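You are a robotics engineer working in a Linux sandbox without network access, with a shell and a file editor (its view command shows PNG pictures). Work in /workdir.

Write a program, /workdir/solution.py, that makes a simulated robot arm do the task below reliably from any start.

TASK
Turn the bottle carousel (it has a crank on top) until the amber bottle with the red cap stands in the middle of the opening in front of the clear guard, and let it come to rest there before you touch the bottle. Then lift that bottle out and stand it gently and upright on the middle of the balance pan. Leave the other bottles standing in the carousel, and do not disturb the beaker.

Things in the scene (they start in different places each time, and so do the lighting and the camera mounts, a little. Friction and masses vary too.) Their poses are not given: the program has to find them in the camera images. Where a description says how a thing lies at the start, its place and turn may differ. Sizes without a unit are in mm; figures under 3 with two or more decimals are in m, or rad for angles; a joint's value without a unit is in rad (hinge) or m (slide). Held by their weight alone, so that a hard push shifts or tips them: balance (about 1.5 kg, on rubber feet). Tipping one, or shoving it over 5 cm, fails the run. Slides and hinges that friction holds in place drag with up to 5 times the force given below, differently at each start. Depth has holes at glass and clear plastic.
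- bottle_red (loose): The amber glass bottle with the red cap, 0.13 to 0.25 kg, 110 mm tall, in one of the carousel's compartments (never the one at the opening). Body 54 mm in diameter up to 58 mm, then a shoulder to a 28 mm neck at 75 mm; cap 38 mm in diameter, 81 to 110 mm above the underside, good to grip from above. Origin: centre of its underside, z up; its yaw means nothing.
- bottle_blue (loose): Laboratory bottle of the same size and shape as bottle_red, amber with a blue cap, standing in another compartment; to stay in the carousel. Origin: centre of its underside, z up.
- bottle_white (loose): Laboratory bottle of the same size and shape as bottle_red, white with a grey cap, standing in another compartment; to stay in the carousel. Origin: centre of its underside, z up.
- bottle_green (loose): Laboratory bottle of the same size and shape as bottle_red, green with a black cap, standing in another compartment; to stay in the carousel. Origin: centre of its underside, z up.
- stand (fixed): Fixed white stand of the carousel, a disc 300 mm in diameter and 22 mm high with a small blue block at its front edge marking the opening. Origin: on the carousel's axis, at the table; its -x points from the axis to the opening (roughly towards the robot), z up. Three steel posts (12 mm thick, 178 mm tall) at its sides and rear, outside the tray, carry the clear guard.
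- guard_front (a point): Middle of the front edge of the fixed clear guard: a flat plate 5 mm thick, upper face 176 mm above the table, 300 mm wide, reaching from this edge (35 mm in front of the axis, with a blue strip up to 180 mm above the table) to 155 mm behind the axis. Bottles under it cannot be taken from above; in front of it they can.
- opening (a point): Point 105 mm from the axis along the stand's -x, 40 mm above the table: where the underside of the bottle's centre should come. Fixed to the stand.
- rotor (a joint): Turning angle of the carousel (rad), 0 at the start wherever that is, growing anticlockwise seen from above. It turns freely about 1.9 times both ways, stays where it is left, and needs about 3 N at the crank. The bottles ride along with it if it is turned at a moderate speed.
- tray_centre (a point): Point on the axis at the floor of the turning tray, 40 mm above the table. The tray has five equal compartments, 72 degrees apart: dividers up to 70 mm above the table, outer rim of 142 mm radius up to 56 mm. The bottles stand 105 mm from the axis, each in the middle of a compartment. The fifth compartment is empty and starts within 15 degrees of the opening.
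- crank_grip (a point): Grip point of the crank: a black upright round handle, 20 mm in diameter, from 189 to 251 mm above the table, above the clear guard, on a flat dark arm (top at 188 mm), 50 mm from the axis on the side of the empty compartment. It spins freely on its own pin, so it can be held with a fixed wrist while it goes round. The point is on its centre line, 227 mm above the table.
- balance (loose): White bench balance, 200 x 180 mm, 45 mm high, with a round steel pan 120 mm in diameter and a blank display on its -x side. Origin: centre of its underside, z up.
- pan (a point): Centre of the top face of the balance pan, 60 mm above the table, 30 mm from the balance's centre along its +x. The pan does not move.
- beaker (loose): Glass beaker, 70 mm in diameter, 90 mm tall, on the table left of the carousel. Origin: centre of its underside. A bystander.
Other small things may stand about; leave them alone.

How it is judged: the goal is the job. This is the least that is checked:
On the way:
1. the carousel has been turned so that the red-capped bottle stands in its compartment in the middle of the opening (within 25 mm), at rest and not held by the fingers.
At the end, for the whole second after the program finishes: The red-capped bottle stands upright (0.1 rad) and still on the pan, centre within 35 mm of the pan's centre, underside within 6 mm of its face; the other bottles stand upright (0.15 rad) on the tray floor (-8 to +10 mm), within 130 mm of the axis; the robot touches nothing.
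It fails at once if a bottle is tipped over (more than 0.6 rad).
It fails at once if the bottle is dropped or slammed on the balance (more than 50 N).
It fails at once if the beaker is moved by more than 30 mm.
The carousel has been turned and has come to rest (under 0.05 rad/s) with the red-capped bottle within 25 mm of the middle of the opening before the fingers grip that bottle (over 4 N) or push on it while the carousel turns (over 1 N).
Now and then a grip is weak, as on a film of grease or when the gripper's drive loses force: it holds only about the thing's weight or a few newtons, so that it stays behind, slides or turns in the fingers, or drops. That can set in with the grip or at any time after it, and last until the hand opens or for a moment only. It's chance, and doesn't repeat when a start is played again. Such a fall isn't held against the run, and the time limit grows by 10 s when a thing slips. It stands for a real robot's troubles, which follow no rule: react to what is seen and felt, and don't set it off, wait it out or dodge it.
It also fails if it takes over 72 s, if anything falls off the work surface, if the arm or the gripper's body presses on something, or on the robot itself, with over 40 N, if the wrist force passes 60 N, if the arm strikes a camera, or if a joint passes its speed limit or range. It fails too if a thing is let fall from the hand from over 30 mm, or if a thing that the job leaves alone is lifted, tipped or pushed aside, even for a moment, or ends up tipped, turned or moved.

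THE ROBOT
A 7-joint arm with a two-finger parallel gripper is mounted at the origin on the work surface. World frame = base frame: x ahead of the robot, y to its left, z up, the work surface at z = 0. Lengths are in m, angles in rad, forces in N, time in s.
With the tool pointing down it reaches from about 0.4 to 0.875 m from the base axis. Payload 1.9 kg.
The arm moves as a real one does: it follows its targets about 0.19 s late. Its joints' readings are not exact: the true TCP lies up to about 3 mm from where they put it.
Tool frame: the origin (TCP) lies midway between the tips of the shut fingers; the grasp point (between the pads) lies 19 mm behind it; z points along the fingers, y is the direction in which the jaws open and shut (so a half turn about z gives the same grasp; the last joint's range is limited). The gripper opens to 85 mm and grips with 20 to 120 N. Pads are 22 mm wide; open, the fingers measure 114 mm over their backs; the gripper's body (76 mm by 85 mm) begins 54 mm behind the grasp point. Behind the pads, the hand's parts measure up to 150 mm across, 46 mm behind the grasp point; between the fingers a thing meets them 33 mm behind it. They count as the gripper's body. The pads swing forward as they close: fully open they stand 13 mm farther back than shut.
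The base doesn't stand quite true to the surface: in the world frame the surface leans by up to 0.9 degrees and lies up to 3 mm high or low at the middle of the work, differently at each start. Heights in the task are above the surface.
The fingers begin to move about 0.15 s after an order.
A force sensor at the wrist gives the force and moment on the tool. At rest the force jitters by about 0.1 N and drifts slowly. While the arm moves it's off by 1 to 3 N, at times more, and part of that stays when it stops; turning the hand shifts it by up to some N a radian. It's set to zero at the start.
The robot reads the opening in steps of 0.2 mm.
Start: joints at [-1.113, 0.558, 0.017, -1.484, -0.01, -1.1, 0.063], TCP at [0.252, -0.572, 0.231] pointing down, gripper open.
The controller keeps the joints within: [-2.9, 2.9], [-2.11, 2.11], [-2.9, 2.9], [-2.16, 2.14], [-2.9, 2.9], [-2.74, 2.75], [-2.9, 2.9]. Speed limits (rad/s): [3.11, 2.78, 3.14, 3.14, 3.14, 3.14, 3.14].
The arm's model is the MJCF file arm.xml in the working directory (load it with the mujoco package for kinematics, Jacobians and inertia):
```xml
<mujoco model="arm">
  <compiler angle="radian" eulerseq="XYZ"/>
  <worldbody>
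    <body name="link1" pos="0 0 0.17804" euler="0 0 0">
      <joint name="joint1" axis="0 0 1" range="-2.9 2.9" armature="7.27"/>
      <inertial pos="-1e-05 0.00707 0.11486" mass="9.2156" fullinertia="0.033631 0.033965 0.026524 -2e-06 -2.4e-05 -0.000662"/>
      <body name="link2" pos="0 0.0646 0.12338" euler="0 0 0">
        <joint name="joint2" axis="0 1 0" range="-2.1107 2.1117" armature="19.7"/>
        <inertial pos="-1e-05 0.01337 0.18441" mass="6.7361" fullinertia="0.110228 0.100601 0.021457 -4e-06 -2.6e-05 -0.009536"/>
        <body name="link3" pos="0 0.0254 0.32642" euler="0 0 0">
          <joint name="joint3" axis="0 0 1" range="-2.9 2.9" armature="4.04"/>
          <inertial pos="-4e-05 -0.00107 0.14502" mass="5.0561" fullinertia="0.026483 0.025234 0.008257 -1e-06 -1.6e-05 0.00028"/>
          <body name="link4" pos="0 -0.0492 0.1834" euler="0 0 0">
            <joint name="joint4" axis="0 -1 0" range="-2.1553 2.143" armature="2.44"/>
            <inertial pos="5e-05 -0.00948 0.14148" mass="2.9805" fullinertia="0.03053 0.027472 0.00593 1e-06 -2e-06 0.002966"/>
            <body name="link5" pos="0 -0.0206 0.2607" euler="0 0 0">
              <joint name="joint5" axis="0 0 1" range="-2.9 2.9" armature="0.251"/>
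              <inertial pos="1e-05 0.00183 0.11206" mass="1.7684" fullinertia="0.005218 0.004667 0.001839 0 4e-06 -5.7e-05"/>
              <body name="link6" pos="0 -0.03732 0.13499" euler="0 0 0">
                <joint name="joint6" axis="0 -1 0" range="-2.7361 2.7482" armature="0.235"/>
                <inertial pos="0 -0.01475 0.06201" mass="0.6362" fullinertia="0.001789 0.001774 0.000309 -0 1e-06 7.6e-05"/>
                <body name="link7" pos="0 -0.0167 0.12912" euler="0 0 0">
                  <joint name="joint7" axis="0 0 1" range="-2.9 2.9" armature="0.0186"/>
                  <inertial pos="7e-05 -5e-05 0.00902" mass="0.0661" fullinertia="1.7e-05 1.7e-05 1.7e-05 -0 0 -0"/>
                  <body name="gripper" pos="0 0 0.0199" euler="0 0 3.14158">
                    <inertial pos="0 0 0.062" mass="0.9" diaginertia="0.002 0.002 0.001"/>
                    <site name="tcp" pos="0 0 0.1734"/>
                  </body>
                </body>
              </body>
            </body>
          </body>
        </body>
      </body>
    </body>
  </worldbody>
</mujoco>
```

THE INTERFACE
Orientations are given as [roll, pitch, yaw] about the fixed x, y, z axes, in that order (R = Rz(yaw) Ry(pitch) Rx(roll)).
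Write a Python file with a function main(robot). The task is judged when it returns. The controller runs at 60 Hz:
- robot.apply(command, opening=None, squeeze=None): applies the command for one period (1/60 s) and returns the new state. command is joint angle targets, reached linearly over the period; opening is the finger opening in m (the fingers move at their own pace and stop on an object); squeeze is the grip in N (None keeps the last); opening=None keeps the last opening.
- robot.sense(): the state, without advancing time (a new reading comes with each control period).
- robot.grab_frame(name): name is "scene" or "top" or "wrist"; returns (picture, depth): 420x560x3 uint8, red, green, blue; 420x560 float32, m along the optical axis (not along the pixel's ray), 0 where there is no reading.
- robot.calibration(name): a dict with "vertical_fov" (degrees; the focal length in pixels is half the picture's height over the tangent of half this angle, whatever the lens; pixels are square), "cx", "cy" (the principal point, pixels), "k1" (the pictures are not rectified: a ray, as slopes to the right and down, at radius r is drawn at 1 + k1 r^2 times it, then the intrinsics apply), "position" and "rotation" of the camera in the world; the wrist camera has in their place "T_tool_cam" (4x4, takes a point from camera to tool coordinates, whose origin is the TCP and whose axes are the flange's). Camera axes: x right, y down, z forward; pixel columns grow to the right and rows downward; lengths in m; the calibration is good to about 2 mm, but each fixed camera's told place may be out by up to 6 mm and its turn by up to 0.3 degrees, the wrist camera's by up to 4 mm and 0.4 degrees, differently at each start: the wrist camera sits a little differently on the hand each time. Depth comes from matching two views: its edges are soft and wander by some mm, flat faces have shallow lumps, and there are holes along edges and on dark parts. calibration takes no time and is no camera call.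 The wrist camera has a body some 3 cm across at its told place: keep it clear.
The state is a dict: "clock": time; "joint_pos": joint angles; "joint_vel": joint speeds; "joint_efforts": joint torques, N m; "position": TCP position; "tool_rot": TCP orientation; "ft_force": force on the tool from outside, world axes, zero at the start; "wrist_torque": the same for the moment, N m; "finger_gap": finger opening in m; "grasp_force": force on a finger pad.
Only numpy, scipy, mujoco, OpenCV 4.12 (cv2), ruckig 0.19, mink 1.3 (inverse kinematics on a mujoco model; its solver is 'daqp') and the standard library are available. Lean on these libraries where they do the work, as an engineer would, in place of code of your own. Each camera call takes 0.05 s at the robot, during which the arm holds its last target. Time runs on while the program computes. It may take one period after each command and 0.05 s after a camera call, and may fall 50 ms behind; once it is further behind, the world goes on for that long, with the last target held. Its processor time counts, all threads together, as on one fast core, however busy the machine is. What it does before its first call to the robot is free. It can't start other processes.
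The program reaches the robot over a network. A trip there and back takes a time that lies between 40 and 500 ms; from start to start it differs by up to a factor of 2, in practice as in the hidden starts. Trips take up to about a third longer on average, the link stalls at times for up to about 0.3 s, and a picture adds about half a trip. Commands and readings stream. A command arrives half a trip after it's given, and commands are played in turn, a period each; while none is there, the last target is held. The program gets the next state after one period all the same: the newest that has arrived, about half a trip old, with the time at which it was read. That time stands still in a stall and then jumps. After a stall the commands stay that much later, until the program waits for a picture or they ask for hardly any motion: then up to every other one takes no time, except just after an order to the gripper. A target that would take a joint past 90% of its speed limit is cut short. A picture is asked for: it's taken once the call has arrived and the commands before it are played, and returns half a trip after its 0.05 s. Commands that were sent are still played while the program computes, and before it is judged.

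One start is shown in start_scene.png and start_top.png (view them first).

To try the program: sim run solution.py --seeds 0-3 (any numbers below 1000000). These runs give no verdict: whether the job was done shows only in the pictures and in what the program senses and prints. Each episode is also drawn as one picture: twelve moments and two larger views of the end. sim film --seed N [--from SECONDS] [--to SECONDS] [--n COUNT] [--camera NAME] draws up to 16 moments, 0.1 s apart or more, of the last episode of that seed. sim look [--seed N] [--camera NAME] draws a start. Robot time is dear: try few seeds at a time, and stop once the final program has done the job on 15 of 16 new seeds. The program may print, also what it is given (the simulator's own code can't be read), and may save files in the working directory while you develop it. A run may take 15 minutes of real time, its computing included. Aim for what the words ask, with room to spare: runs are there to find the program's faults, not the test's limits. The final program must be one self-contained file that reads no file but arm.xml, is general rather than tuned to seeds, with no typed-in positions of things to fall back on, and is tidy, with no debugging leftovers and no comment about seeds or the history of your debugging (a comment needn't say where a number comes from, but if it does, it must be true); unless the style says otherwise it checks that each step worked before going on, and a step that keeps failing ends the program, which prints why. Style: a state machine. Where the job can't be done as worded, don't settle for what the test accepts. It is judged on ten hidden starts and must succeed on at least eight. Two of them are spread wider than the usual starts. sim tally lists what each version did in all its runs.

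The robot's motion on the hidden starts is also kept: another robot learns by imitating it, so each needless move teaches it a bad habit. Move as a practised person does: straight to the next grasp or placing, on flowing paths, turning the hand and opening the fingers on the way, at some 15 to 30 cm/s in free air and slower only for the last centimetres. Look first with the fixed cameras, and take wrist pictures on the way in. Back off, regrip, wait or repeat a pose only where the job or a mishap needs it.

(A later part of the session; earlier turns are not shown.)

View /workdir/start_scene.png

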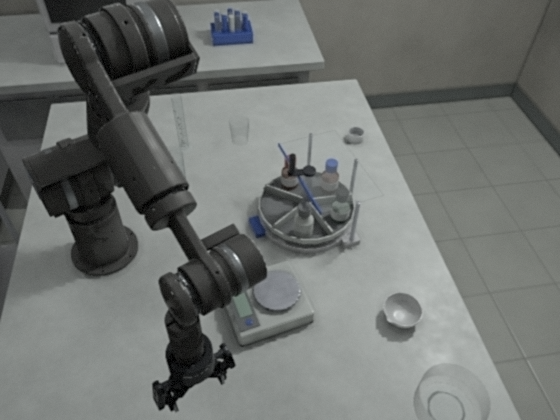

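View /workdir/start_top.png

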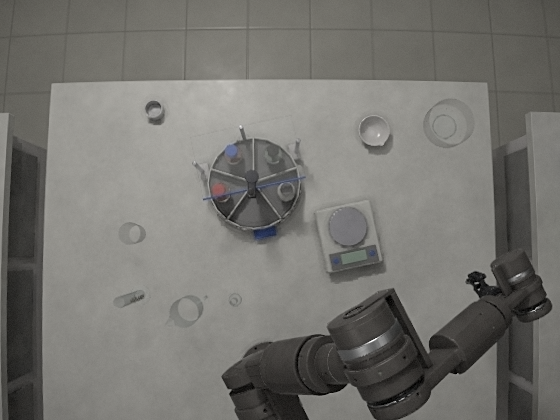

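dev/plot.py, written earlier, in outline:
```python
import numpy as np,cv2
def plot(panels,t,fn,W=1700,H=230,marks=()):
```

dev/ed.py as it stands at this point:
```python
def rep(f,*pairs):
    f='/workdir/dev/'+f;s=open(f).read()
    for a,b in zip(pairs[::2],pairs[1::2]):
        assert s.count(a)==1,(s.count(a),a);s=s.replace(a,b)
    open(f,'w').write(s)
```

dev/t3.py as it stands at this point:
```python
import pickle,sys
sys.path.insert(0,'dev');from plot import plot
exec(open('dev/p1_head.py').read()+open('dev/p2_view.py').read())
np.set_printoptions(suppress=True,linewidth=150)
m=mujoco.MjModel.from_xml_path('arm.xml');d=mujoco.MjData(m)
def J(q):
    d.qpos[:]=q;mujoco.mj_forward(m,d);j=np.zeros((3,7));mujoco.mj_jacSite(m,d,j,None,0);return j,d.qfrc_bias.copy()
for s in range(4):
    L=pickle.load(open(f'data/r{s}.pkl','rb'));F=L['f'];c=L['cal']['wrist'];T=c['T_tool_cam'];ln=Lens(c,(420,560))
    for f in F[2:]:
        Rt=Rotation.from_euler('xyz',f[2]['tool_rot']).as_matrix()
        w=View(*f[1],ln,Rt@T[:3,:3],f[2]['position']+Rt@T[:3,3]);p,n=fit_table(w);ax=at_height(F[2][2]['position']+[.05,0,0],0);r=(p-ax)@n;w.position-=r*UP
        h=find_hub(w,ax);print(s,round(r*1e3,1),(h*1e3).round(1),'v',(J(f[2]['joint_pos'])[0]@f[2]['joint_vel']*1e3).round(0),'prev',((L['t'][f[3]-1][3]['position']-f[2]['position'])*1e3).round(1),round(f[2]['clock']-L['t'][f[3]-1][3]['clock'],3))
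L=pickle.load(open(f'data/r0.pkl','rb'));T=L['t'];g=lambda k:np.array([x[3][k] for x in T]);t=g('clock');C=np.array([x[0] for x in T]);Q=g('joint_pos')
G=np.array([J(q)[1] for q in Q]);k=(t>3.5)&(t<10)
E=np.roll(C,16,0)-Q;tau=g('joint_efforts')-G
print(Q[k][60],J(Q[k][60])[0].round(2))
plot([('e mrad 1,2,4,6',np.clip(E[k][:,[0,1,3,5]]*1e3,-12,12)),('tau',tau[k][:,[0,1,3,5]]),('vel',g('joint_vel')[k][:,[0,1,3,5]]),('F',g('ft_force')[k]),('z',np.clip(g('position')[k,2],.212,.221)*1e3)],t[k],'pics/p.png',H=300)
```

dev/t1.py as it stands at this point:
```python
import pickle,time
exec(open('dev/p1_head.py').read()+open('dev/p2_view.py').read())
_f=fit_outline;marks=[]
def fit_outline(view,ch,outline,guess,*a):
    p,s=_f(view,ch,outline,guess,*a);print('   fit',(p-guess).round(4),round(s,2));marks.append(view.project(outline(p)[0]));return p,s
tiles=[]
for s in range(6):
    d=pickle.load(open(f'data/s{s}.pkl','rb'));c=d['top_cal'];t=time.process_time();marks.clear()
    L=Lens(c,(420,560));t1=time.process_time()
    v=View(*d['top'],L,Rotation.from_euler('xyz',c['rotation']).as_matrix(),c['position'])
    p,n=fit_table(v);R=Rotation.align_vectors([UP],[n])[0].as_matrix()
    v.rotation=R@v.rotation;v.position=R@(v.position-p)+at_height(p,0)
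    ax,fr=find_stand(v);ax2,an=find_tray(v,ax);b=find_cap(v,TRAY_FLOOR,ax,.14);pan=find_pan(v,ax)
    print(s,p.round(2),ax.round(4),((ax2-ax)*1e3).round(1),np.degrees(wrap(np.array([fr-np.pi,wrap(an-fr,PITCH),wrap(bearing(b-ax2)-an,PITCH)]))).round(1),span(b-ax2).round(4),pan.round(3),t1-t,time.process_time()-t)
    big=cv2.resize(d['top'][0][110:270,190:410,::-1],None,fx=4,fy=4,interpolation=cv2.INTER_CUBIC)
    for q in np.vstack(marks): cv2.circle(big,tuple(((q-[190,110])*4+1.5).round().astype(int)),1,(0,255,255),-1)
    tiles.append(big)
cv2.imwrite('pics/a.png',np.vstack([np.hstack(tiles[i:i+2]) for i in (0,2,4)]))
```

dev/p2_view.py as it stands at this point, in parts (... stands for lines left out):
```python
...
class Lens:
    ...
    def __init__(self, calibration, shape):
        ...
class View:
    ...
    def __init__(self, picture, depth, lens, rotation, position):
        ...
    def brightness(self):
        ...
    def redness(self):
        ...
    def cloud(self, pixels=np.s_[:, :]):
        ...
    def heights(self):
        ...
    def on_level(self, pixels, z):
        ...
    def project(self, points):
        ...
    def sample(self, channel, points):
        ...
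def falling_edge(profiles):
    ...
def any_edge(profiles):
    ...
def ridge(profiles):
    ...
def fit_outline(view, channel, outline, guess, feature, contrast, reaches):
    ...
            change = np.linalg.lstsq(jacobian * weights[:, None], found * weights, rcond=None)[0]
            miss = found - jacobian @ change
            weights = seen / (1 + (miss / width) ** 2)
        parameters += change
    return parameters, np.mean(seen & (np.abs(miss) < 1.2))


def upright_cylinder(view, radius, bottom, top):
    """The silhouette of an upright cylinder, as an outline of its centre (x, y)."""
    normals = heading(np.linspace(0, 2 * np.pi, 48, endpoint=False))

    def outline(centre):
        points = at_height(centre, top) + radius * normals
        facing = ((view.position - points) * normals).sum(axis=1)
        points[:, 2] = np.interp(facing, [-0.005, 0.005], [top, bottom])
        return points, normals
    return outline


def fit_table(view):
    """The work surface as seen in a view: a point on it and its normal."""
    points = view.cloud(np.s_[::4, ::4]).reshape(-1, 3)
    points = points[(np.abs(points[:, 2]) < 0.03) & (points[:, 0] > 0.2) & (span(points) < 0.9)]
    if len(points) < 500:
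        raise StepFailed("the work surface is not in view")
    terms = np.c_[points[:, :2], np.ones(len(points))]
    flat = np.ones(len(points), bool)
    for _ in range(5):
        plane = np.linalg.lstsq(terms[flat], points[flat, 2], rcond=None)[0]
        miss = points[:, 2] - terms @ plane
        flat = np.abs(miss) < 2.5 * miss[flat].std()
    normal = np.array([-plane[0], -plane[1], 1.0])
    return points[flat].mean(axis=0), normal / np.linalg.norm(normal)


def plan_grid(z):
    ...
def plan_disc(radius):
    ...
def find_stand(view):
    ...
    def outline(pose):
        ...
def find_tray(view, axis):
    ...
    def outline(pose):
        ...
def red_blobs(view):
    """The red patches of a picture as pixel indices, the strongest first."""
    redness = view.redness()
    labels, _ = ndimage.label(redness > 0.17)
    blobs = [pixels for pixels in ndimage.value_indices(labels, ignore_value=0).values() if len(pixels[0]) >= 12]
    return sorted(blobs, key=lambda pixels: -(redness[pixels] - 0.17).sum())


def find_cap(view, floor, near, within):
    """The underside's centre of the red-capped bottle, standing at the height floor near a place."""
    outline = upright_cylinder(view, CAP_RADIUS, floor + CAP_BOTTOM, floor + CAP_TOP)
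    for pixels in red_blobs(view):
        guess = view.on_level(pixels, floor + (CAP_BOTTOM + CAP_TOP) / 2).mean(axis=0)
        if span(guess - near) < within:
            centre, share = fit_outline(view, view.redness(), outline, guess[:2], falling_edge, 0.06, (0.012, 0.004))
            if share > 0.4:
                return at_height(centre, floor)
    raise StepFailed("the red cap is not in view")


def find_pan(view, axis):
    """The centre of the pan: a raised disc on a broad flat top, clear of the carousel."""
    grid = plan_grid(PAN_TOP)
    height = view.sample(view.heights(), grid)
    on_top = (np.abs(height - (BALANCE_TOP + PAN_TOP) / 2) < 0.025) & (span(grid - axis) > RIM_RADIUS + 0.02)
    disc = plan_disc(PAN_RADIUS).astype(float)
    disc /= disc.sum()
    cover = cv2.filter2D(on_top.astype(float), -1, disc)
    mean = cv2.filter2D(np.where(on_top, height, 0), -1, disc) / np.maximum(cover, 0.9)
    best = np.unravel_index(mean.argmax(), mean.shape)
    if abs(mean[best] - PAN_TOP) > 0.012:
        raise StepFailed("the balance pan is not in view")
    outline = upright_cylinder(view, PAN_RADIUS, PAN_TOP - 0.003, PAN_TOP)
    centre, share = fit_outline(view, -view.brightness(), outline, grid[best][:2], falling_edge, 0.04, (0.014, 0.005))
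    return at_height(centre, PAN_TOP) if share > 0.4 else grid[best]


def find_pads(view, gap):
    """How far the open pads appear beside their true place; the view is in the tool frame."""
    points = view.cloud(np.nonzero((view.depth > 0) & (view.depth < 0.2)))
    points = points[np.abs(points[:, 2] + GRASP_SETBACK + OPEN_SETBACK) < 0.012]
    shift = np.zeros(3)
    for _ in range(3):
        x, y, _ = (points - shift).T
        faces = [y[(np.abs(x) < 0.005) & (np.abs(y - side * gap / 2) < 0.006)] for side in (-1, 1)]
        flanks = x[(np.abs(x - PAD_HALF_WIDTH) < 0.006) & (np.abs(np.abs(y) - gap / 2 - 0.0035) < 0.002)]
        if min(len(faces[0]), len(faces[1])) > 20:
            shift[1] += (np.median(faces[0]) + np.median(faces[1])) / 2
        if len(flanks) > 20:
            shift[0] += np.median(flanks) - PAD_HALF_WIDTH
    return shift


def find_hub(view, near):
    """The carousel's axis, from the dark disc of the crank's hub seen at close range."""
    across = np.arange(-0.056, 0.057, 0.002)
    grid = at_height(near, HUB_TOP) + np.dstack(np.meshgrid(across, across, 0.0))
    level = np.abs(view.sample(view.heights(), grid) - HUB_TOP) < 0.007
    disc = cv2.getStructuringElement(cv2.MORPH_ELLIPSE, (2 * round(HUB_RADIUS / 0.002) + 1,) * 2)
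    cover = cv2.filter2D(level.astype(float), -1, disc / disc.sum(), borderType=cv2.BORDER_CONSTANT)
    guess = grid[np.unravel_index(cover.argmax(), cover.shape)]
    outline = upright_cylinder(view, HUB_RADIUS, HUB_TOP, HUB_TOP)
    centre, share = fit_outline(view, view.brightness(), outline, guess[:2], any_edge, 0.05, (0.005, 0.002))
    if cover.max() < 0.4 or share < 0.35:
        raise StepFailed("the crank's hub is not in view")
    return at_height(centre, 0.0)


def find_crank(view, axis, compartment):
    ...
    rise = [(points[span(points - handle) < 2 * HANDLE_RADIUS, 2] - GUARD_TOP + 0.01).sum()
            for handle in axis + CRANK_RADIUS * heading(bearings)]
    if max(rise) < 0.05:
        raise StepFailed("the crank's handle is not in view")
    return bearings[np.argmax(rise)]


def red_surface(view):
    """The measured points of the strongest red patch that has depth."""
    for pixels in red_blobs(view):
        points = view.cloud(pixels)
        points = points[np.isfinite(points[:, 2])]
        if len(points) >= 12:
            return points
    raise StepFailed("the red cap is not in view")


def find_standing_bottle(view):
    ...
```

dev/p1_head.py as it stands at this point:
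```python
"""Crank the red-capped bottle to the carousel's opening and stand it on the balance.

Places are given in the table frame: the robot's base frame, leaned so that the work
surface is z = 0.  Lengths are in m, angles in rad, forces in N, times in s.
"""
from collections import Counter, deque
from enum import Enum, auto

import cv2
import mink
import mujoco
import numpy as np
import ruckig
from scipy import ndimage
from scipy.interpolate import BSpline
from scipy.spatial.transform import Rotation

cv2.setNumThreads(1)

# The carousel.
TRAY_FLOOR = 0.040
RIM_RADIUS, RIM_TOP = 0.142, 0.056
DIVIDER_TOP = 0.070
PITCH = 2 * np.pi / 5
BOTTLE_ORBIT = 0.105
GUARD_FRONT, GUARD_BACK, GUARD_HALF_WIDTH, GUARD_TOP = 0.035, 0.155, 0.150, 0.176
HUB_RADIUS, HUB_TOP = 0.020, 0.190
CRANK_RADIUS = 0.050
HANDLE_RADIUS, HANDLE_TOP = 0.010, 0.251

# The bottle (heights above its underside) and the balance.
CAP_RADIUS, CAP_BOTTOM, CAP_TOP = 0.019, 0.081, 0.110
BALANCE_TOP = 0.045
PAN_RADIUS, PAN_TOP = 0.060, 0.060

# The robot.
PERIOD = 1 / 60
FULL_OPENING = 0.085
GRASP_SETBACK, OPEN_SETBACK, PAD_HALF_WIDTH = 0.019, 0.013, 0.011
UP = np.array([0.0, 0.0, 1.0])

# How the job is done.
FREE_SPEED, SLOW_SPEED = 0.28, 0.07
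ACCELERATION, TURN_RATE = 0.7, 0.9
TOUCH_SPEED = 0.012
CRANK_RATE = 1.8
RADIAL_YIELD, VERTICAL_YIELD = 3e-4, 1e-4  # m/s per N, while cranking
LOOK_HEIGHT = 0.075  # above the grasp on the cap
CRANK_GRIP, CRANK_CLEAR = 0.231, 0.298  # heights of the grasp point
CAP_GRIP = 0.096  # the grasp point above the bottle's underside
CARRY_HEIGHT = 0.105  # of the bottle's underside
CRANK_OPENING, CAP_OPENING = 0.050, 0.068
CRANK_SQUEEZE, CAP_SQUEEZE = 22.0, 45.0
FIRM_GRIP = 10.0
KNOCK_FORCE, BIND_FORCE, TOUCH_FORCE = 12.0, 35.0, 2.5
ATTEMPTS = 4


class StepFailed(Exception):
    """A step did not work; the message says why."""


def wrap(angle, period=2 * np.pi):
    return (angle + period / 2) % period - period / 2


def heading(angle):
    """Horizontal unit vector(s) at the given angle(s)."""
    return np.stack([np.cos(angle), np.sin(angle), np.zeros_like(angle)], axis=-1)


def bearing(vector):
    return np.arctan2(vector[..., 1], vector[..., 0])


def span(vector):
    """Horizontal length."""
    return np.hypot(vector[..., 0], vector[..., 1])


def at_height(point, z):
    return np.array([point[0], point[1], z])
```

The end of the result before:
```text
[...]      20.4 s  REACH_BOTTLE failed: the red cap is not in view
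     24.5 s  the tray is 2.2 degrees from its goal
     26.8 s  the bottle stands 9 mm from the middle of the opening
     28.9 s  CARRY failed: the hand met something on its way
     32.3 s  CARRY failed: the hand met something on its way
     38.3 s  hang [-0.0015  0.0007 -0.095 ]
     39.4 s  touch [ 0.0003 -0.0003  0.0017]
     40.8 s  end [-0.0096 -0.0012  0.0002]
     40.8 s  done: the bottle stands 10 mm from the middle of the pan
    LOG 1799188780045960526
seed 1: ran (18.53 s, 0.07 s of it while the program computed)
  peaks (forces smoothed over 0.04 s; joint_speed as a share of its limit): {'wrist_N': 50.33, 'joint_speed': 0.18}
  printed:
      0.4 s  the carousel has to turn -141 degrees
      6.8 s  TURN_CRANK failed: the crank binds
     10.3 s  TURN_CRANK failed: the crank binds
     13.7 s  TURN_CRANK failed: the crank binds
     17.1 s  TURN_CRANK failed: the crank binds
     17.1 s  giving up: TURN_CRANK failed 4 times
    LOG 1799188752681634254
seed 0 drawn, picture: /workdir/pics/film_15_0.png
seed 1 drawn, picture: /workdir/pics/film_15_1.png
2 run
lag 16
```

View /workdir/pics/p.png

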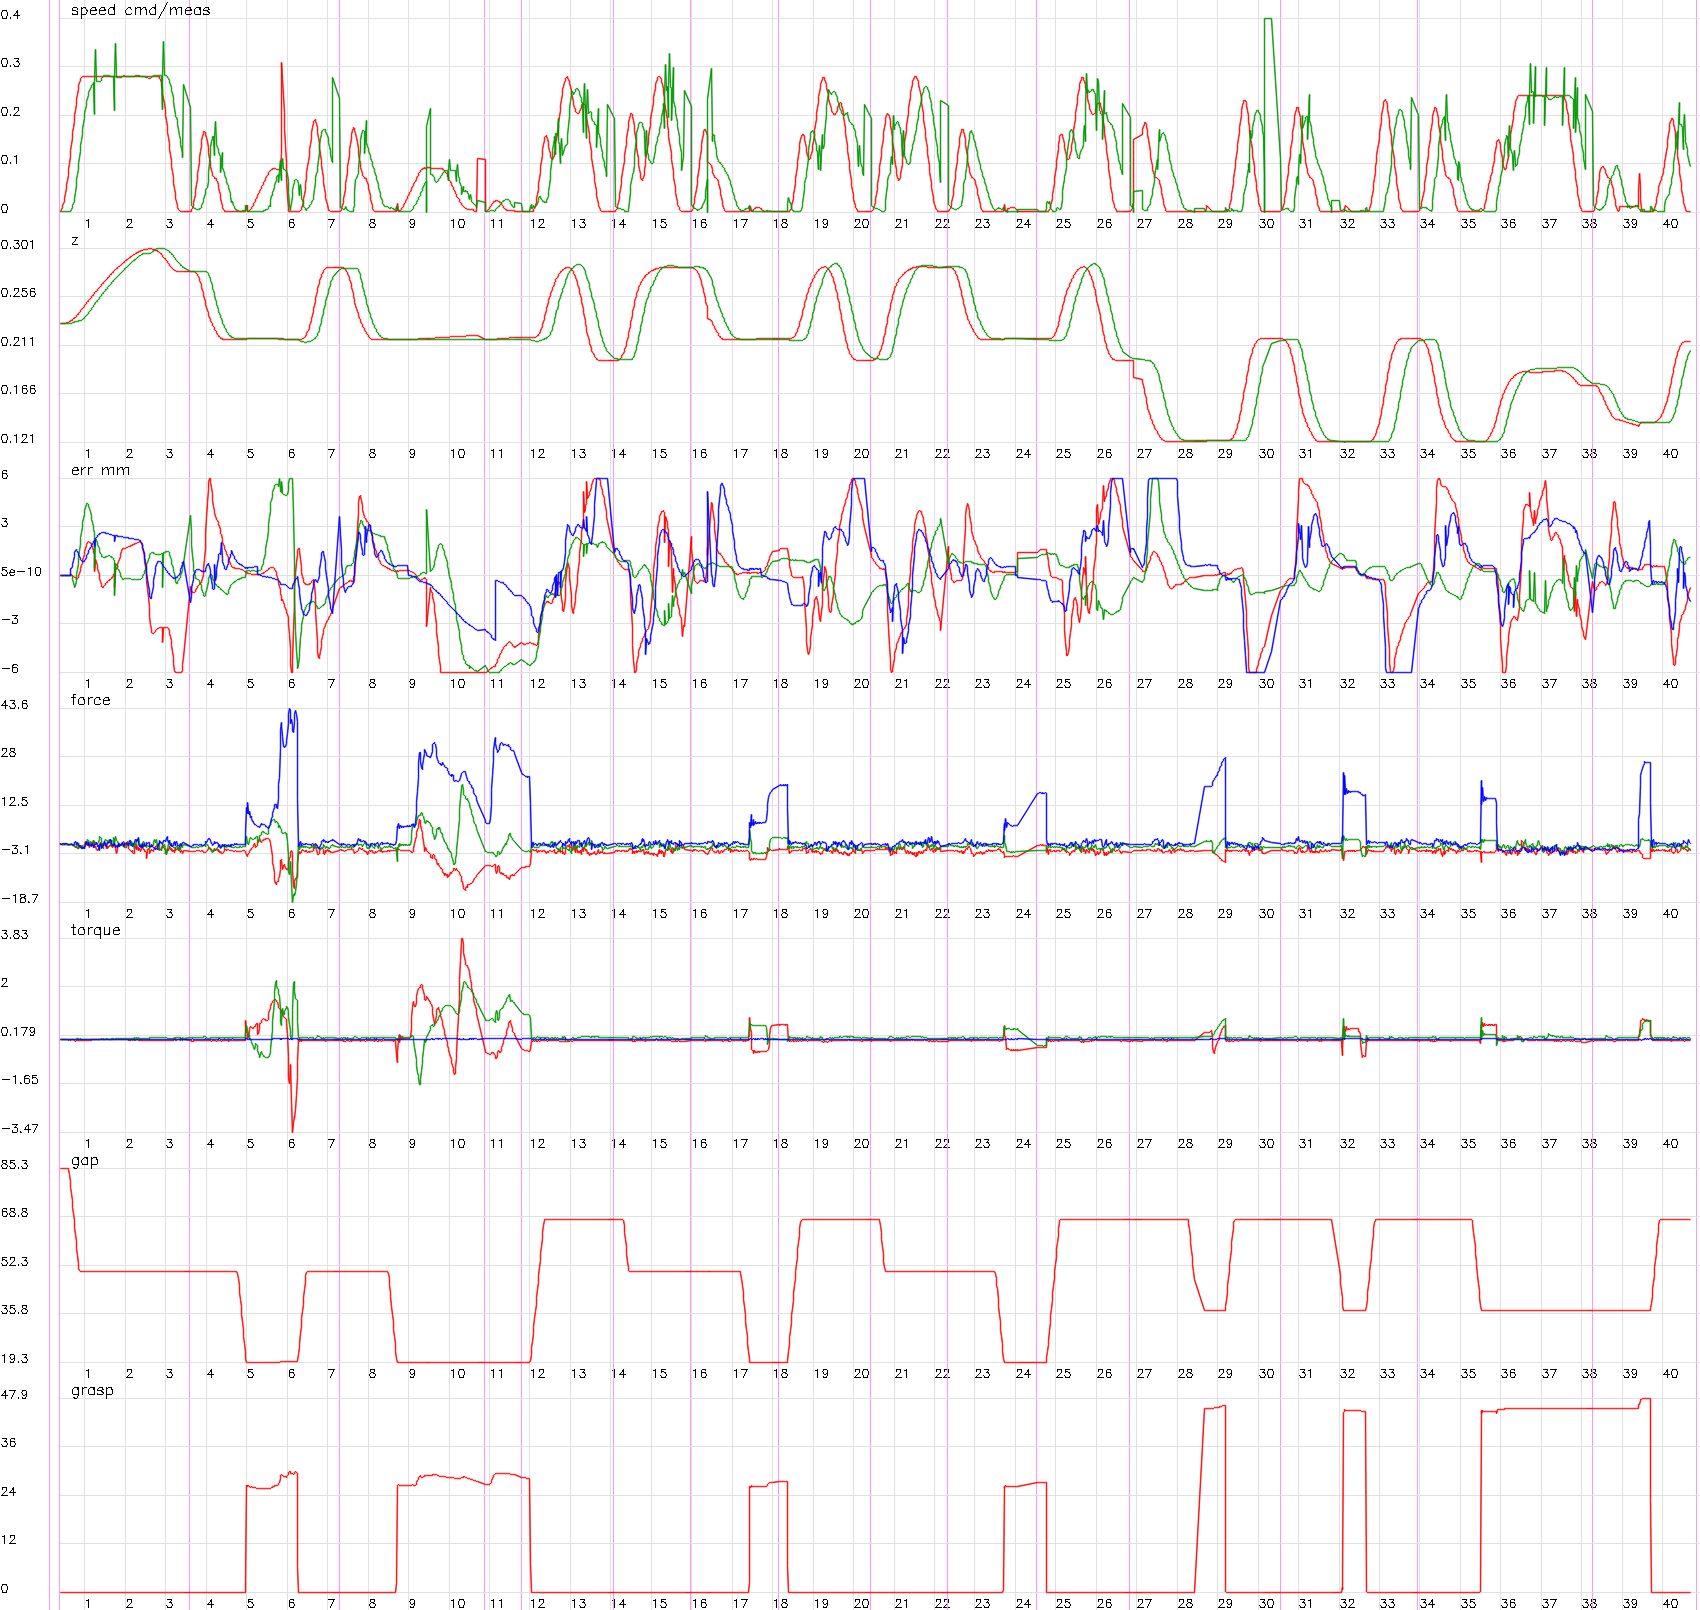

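```bash
cd /workdir; cat > dev/t4.py <<'E'
import pickle,sys,numpy as np,mujoco,cv2
sys.path.insert(0,'dev');from plot import plot
from scipy.signal import lfilter
np.set_printoptions(suppress=True,linewidth=150)
m=mujoco.MjModel.from_xml_path('arm.xml');d=mujoco.MjData(m)
def J(q):
    d.qpos[:]=q;mujoco.mj_forward(m,d);j=np.zeros((3,7));mujoco.mj_jacSite(m,d,j,None,0);return j,d.qfrc_bias.copy()
for s in (1,0):
    L=pickle.load(open(f'data/r{s}.pkl','rb'));T=L['t'];g=lambda k:np.array([x[3][k] for x in T]);t=g('clock');C=np.array([x[0] for x in T]);Q=g('joint_pos');V=g('joint_vel');F=g('ft_force')
    JG=[J(q) for q in Q];tau=g('joint_efforts')-np.array([x[1] for x in JG]);ext=np.array([x[0].T@f for x,f in zip(JG,F)])
    cuts=sorted(set([f[3] for f in L['f']]+[len(T)]));ts=np.zeros(len(t))
    for a,b in zip(cuts[:-1],cuts[1:]):
        i=np.arange(a,b);ts[i]=i/60+np.median(t[i]-i/60)
    tt=np.arange(0,t[-1],1/240);k=(t<9.3)
    out=[]
    for j in range(7):
        best=None
        for D in np.arange(.04,.3,.01):
          for tf in (.001,.02,.04,.06,.08,.1):
            u=np.interp(tt,ts+D,C[:,j]);a=np.exp(-1/240/tf);u=lfilter([1-a],[1,-a],u-u[0])+u[0]
            e=u-np.interp(tt,t,Q[:,j]);I=np.cumsum(e)/240
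            A=np.c_[np.interp(t,tt,e),np.interp(t,tt,I),V[:,j],np.ones(len(t))]
            dA=(A[6:]-A[:-6]);dy=tau[6:,j]-tau[:-6,j];kk=k[6:]&(t[6:]-t[:-6]<.12)
            c=np.linalg.lstsq(dA[kk,:3],dy[kk],rcond=None)[0];r=(dy-dA[:,:3]@c)[kk].std()/dy[kk].std()
            if best is None or r<best[0]:best=(r,D,tf,*c)
        mv=abs(V[:,j])>.01;acc=np.gradient(V[:,j])*60
        fr=np.linalg.lstsq(np.c_[np.sign(V[mv,j]),V[mv,j],np.ones(mv.sum()),np.clip(acc[mv],-3,3)],(tau+ext)[mv,j],rcond=None)[0]
        print(s,j+1,'res,D,tf,kp,ki,kv',np.round(best,2),'fric,visc,off,M',fr.round(1))
    if s==1:
        k=(t>4.5)&(t<11);jj=[0,1,2,3,5]
        plot([('e',np.clip((np.roll(C,17,0)-Q)[k][:,jj]*1e3,-20,20)),('tau',tau[k][:,jj]),('tau+ext',(tau+ext)[k][:,jj]),('vel',V[k][:,jj]),('F',F[k])],t[k],'pics/p.png',H=300)
W=[f[1][0][...,::-1] for f in L['f'] if f[0]=='wrist'][1:];W+=[W[0]*0]*(-len(W)%4)
cv2.imwrite('pics/a.png',np.vstack([np.hstack(W[i:i+4]) for i in range(0,len(W),4)]))
E
python3 dev/t4.py
```

View /workdir/pics/p.png

View /workdir/pics/a.png

```text
1 1 res,D,tf,kp,ki,kv [   0.67    0.17    0.   1535.99  -20.95 -128.37] fric,visc,off,M [13.5 13.8  1.1  6.1]
1 2 res,D,tf,kp,ki,kv [   0.51    0.15    0.   2626.48  173.13 -253.79] fric,visc,off,M [21.4 27.   0.6 17. ]
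1 3 res,D,tf,kp,ki,kv [   0.26    0.14    0.1  2311.95  147.05  -77.18] fric,visc,off,M [ 8.5 63.7  0.2  3.5]
1 4 res,D,tf,kp,ki,kv [   0.38    0.12    0.1  1675.29  526.15  -62.18] fric,visc,off,M [13.6 10.8  0.5  2.2]
1 5 res,D,tf,kp,ki,kv [  0.51   0.17   0.1  606.06 612.8  -10.8 ] fric,visc,off,M [ 3.5 18.3  0.3 -0.3]
1 6 res,D,tf,kp,ki,kv [  0.32   0.14   0.1  578.09 152.67 -13.63] fric,visc,off,M [2.  1.  0.2 0.2]
1 7 res,D,tf,kp,ki,kv [  0.63   0.16   0.1  205.98  22.48  -1.88] fric,visc,off,M [ 0.6  0.2 -0.   0. ]
0 1 res,D,tf,kp,ki,kv [   0.23    0.11    0.06 3129.87    6.48 -248.51] fric,visc,off,M [14.1 14.1 -0.9  7.1]
0 2 res,D,tf,kp,ki,kv [   0.36    0.1     0.1  5641.41 1556.31 -291.01] fric,visc,off,M [21.3 24.1  0.7 18.1]
0 3 res,D,tf,kp,ki,kv [   0.45    0.1     0.1  2189.79 1015.72  -91.93] fric,visc,off,M [10.4 10.3 -0.7  2.8]
0 4 res,D,tf,kp,ki,kv [   0.28    0.11    0.1  2152.14 1036.68  -77.22] fric,visc,off,M [13.8 10.  -1.2  2.4]
0 5 res,D,tf,kp,ki,kv [   0.48    0.09    0.1   548.97 1127.61   -8.49] fric,visc,off,M [ 4.1 -6.1 -0.2  0.3]
0 6 res,D,tf,kp,ki,kv [  0.32   0.13   0.1  573.19 122.94 -10.61] fric,visc,off,M [ 2.   0.6 -0.7  0.2]
0 7 res,D,tf,kp,ki,kv [  0.52   0.13   0.1  197.9   26.72  -3.75] fric,visc,off,M [0.6 0.1 0.  0. ]
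```

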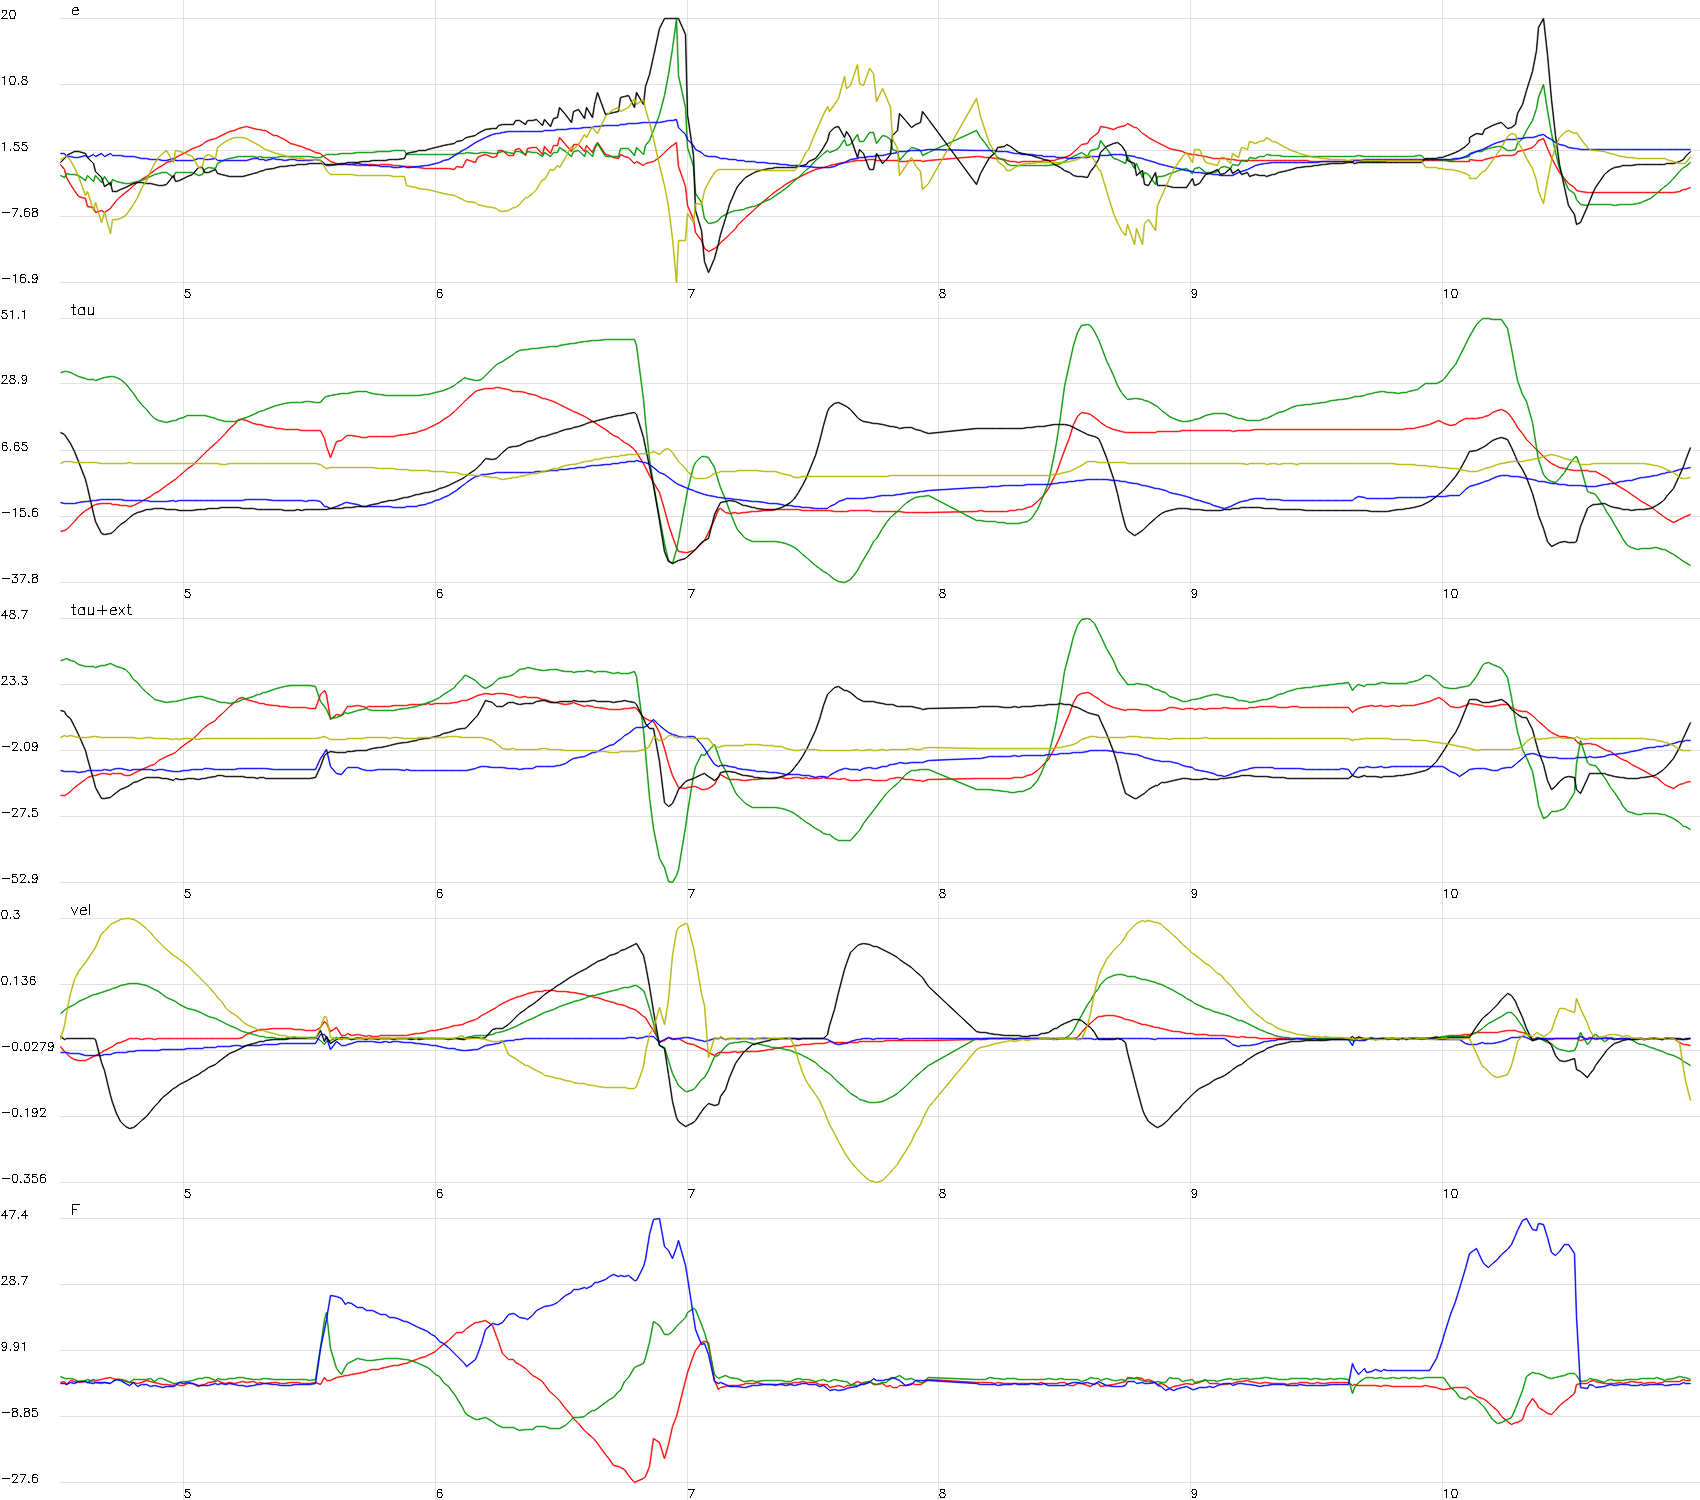

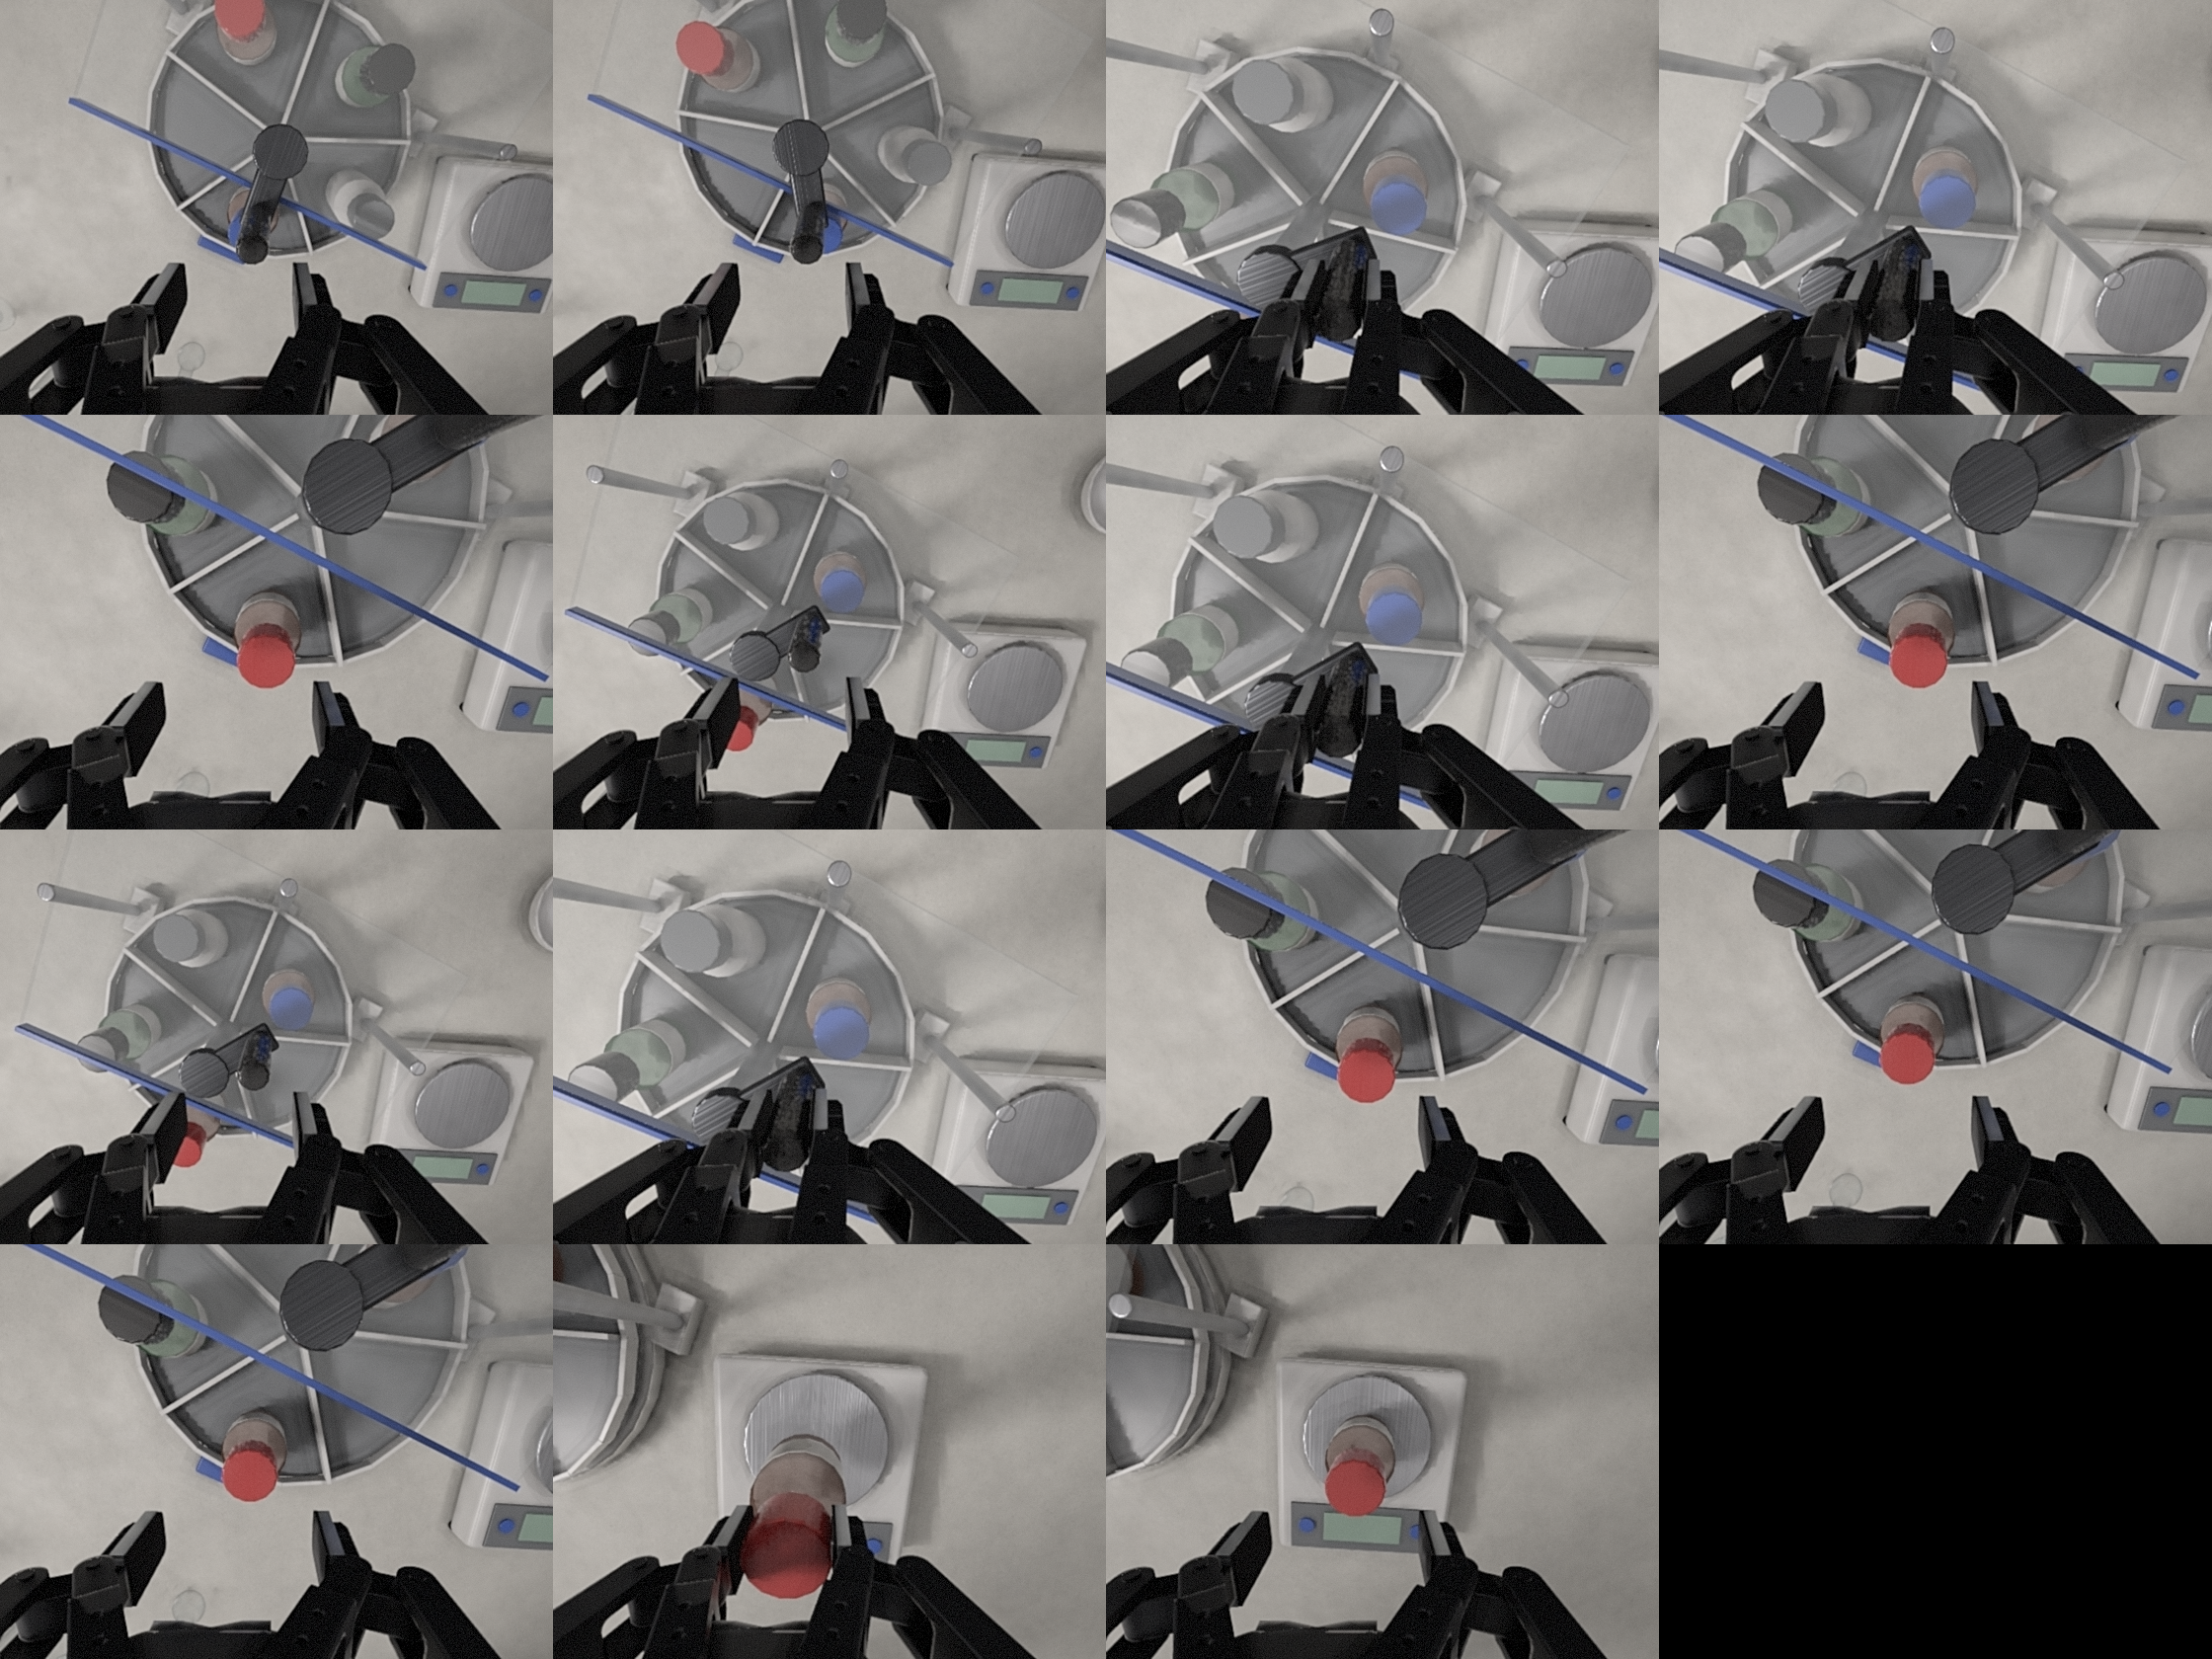

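```bash
cd /workdir; python3 - <<'E'
import pickle,numpy as np,mujoco
m=mujoco.MjModel.from_xml_path('arm.xml');d=mujoco.MjData(m)
def fk(q): d.qpos[:]=q;mujoco.mj_kinematics(m,d);return d.site_xpos[0].copy()
L=pickle.load(open('data/r0.pkl','rb'));T=L['t']
for f in L['f'][2:]:
    i=f[3];c=fk(T[i-1][0]);print([x[3]['clock'] for x in T[i-2:i]],f[2]['clock'],[x[3]['clock'] for x in T[i:i+3]],((T[i-1][3]['position']-c)*1e3).round(1),((f[2]['position']-c)*1e3).round(1))
t=np.array([x[3]['clock'] for x in T]);print([(t[i],round(t[i+1]-t[i],2)) for i in np.nonzero(np.diff(t)>.05)[0] if i+1 not in [f[3] for f in L['f']]])
E
cd dev; python3 - <<'E'
from ed import rep
s=open('p2_view.py').read()
a=s.index('def upright_cylinder');b=s.index('def fit_table')
s=s[:a]+'''def circle(radius, z):
    """A level circle, as an outline of its centre (x, y)."""
    normals = heading(np.linspace(0, 2 * np.pi, 60, endpoint=False))
    return lambda centre: (at_height(centre, z) + radius * normals, normals)


'''+s[b:]
a=s.index('def find_cap');b=s.index('def find_pan')
s=s[:a]+'''def find_bottle_bearing(view, axis):
    """The bearing of the red cap from the axis, by colour alone: there is no depth under the guard."""
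    for pixels in red_blobs(view):
        spoke = view.on_level(pixels, TRAY_FLOOR + CAP_TOP).mean(axis=0) - axis
        if abs(span(spoke) - BOTTLE_ORBIT) < 0.03:
            return bearing(spoke)
    raise StepFailed("the red cap is not in view")


'''+s[b:]
a=s.index('    outline = upright_cylinder(view, PAN_RADIUS');b=s.index('def find_pads')
s=s[:a]+'''    return refine_pan(view, grid[best])


def refine_pan(view, pan):
    """The pan's centre, moved to fit its edge if enough of that shows."""
    centre, share = fit_outline(view, view.brightness(), circle(PAN_RADIUS, pan[2]), pan[:2],
                                any_edge, 0.04, (0.012, 0.004))
    return at_height(centre, pan[2]) if share > 0.4 else pan


def find_pan_close(view, near):
    """The pan's centre and height, seen at close range."""
    points = view.cloud(np.s_[::2, ::2])
    face = points[(span(points - near) < PAN_RADIUS - 0.012) & (np.abs(points[..., 2] - near[2]) < 0.01)]
    if len(face) < 50:
        return near
    return refine_pan(view, at_height(near, np.median(face[:, 2])))


'''+s[b:]
s=s.replace('upright_cylinder(view, HUB_RADIUS, HUB_TOP, HUB_TOP)','circle(HUB_RADIUS, HUB_TOP)')
s=s[:s.index('def red_surface')]+'''def find_bottle(view):
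    """The centre of the upright red-capped bottle's underside, from the top of its cap."""
    for pixels in red_blobs(view):
        points = view.cloud(pixels)
        points = points[np.isfinite(points[:, 2])]
        if len(points) < 12:
            continue
        top = points[np.abs(points[:, 2] - np.percentile(points[:, 2], 80)) < 0.004]
        level = np.median(top[:, 2])
        if level < CAP_TOP - 0.015:
            raise StepFailed("the bottle is not standing")
        centre, share = fit_outline(view, view.redness(), circle(CAP_RADIUS, level), top[:, :2].mean(axis=0),
                                    falling_edge, 0.04, (0.006, 0.002))
        return at_height(centre if share > 0.35 else top.mean(axis=0), level - CAP_TOP)
    raise StepFailed("the red cap is not in view")


'''
open('p2_view.py','w').write(s)
rep('p1_head.py','CAP_RADIUS, CAP_BOTTOM, CAP_TOP = 0.019, 0.081, 0.110','CAP_RADIUS, CAP_TOP = 0.019, 0.110')
E
cd ..; cat > dev/t5.py <<'E'
import pickle,sys
exec(open('dev/p1_head.py').read()+open('dev/p2_view.py').read())
np.set_printoptions(suppress=True,linewidth=150)
_f=fit_outline
def fit_outline(view,ch,outline,guess,*a):
    p,s=_f(view,ch,outline,guess,*a);print('   fit',((p-guess)*1e3).round(1),round(s,2),end='');return p,s
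L=pickle.load(open('data/r0.pkl','rb'));F=L['f'][2:];c=L['cal']['wrist'];T=c['T_tool_cam'];ln=Lens(c,(420,560))
for i in (4,7,10,11,12,13,14):
    f=F[i];Rt=Rotation.from_euler('xyz',f[2]['tool_rot']).as_matrix()
    w=View(*f[1],ln,Rt@T[:3,:3],f[2]['position']+Rt@T[:3,3]);b=find_bottle(w);print(' ',i,(b*1e3).round(1))
    if i>12: print(' pan',(find_pan_close(w,at_height(b,.06))*1e3).round(1))
E
python3 dev/t5.py
```

```text
[3.4167, 3.4333] 3.5917 [3.6083, 3.625, 3.6417] [-7.1 -3.8  3.5] [-2.5  0.3  0.5]
[7.1083, 7.125] 7.2833 [7.3, 7.3167, 7.3333] [-2.  -0.6 -9.2] [-0.8 -0.1 -1.9]
[10.6833, 10.7] 10.875 [10.8917, 10.9083, 10.925] [-6.2 -6.8 -3.8] [-5.8 -6.3 -3.7]
[11.6083, 11.625] 11.7833 [11.8, 11.8167, 11.8333] [-4.5 -6.1 -2.1] [-4.2 -5.7 -2.1]
[13.9, 13.9167] 14.075 [14.0917, 14.1083, 14.125] [3.3 1.7 8.2] [1.4 1.4 2.6]
[15.7917, 15.8083] 15.9667 [15.9833, 16.0, 16.0167] [-8.5  2.9  0. ] [-2.1  1.1  0.3]
[17.9667, 17.9833] 18.1417 [18.1583, 18.175, 18.1917] [ 1.6  1.  -0.6] [ 1.6  1.  -0.6]
[20.2417, 20.2583] 20.4167 [20.4333, 20.45, 20.4667] [ 3.  -2.   8.4] [ 1.3 -1.2  2.8]
[22.15, 22.1583] 22.3167 [22.3417, 22.3583, 22.375] [-7.7  5.6 -0.2] [-1.8  2.7  0.3]
[24.0583, 24.0583] 24.5333 [24.5583, 24.575, 24.5917] [ 1.7  1.3 -0.3] [ 1.6  1.3 -0.4]
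[26.6417, 26.6583] 26.8167 [26.8333, 26.85, 26.8667] [ 3.  -1.4  8.4] [ 1.3 -0.5  2.7]
[30.15, 30.3333] 30.5417 [30.5583, 30.575, 30.5917] [-2.5 -1.  -4.8] [-1.  -0.8 -1.7]
[33.775, 33.7917] 33.95 [33.9667, 33.9833, 34.0] [-2.3  0.5 -8.5] [-1.2  0.7 -2.3]
[38.0833, 38.1] 38.2583 [38.275, 38.2917, 38.3083] [-5.9  3.6  6. ] [-1.9  1.2  1.6]
[40.6583, 40.675] 40.8333 [] [-0.8  1.1 -8.5] [-0.5  0.2 -1.7]
[(np.float64(9.45), np.float64(0.08)), (np.float64(16.4), np.float64(0.08)), (np.float64(23.8083), np.float64(0.05)), (np.float64(26.9167), np.float64(0.22)), (np.float64(28.4167), np.float64(0.27)), (np.float64(30.15), np.float64(0.18)), (np.float64(31.8167), np.float64(0.19))]
   fit [-0.5  0.4] 0.63  4 [465.7  47.   42.3]
   fit [-0.3  0.6] 0.72  7 [465.7  48.2  42.2]
   fit [-0.4  0.5] 0.75  10 [465.7  48.2  42.3]
   fit [-0.8  0.5] 0.73  11 [466.9  47.7  44.7]
   fit [-0.7  0.3] 0.82  12 [466.3  49.7  45.9]
   fit [-0.8 -0.2] 0.47  13 [ 510.1 -269.8   97.5]
   fit [ 2.8 -4.8] 0.47 pan [ 512.8 -274.7   60.3]
   fit [-1.5  0.4] 0.73  14 [ 512.6 -272.2   63.7]
   fit [-1.1 -2. ] 0.38 pan [ 512.6 -272.2   63.8]
```

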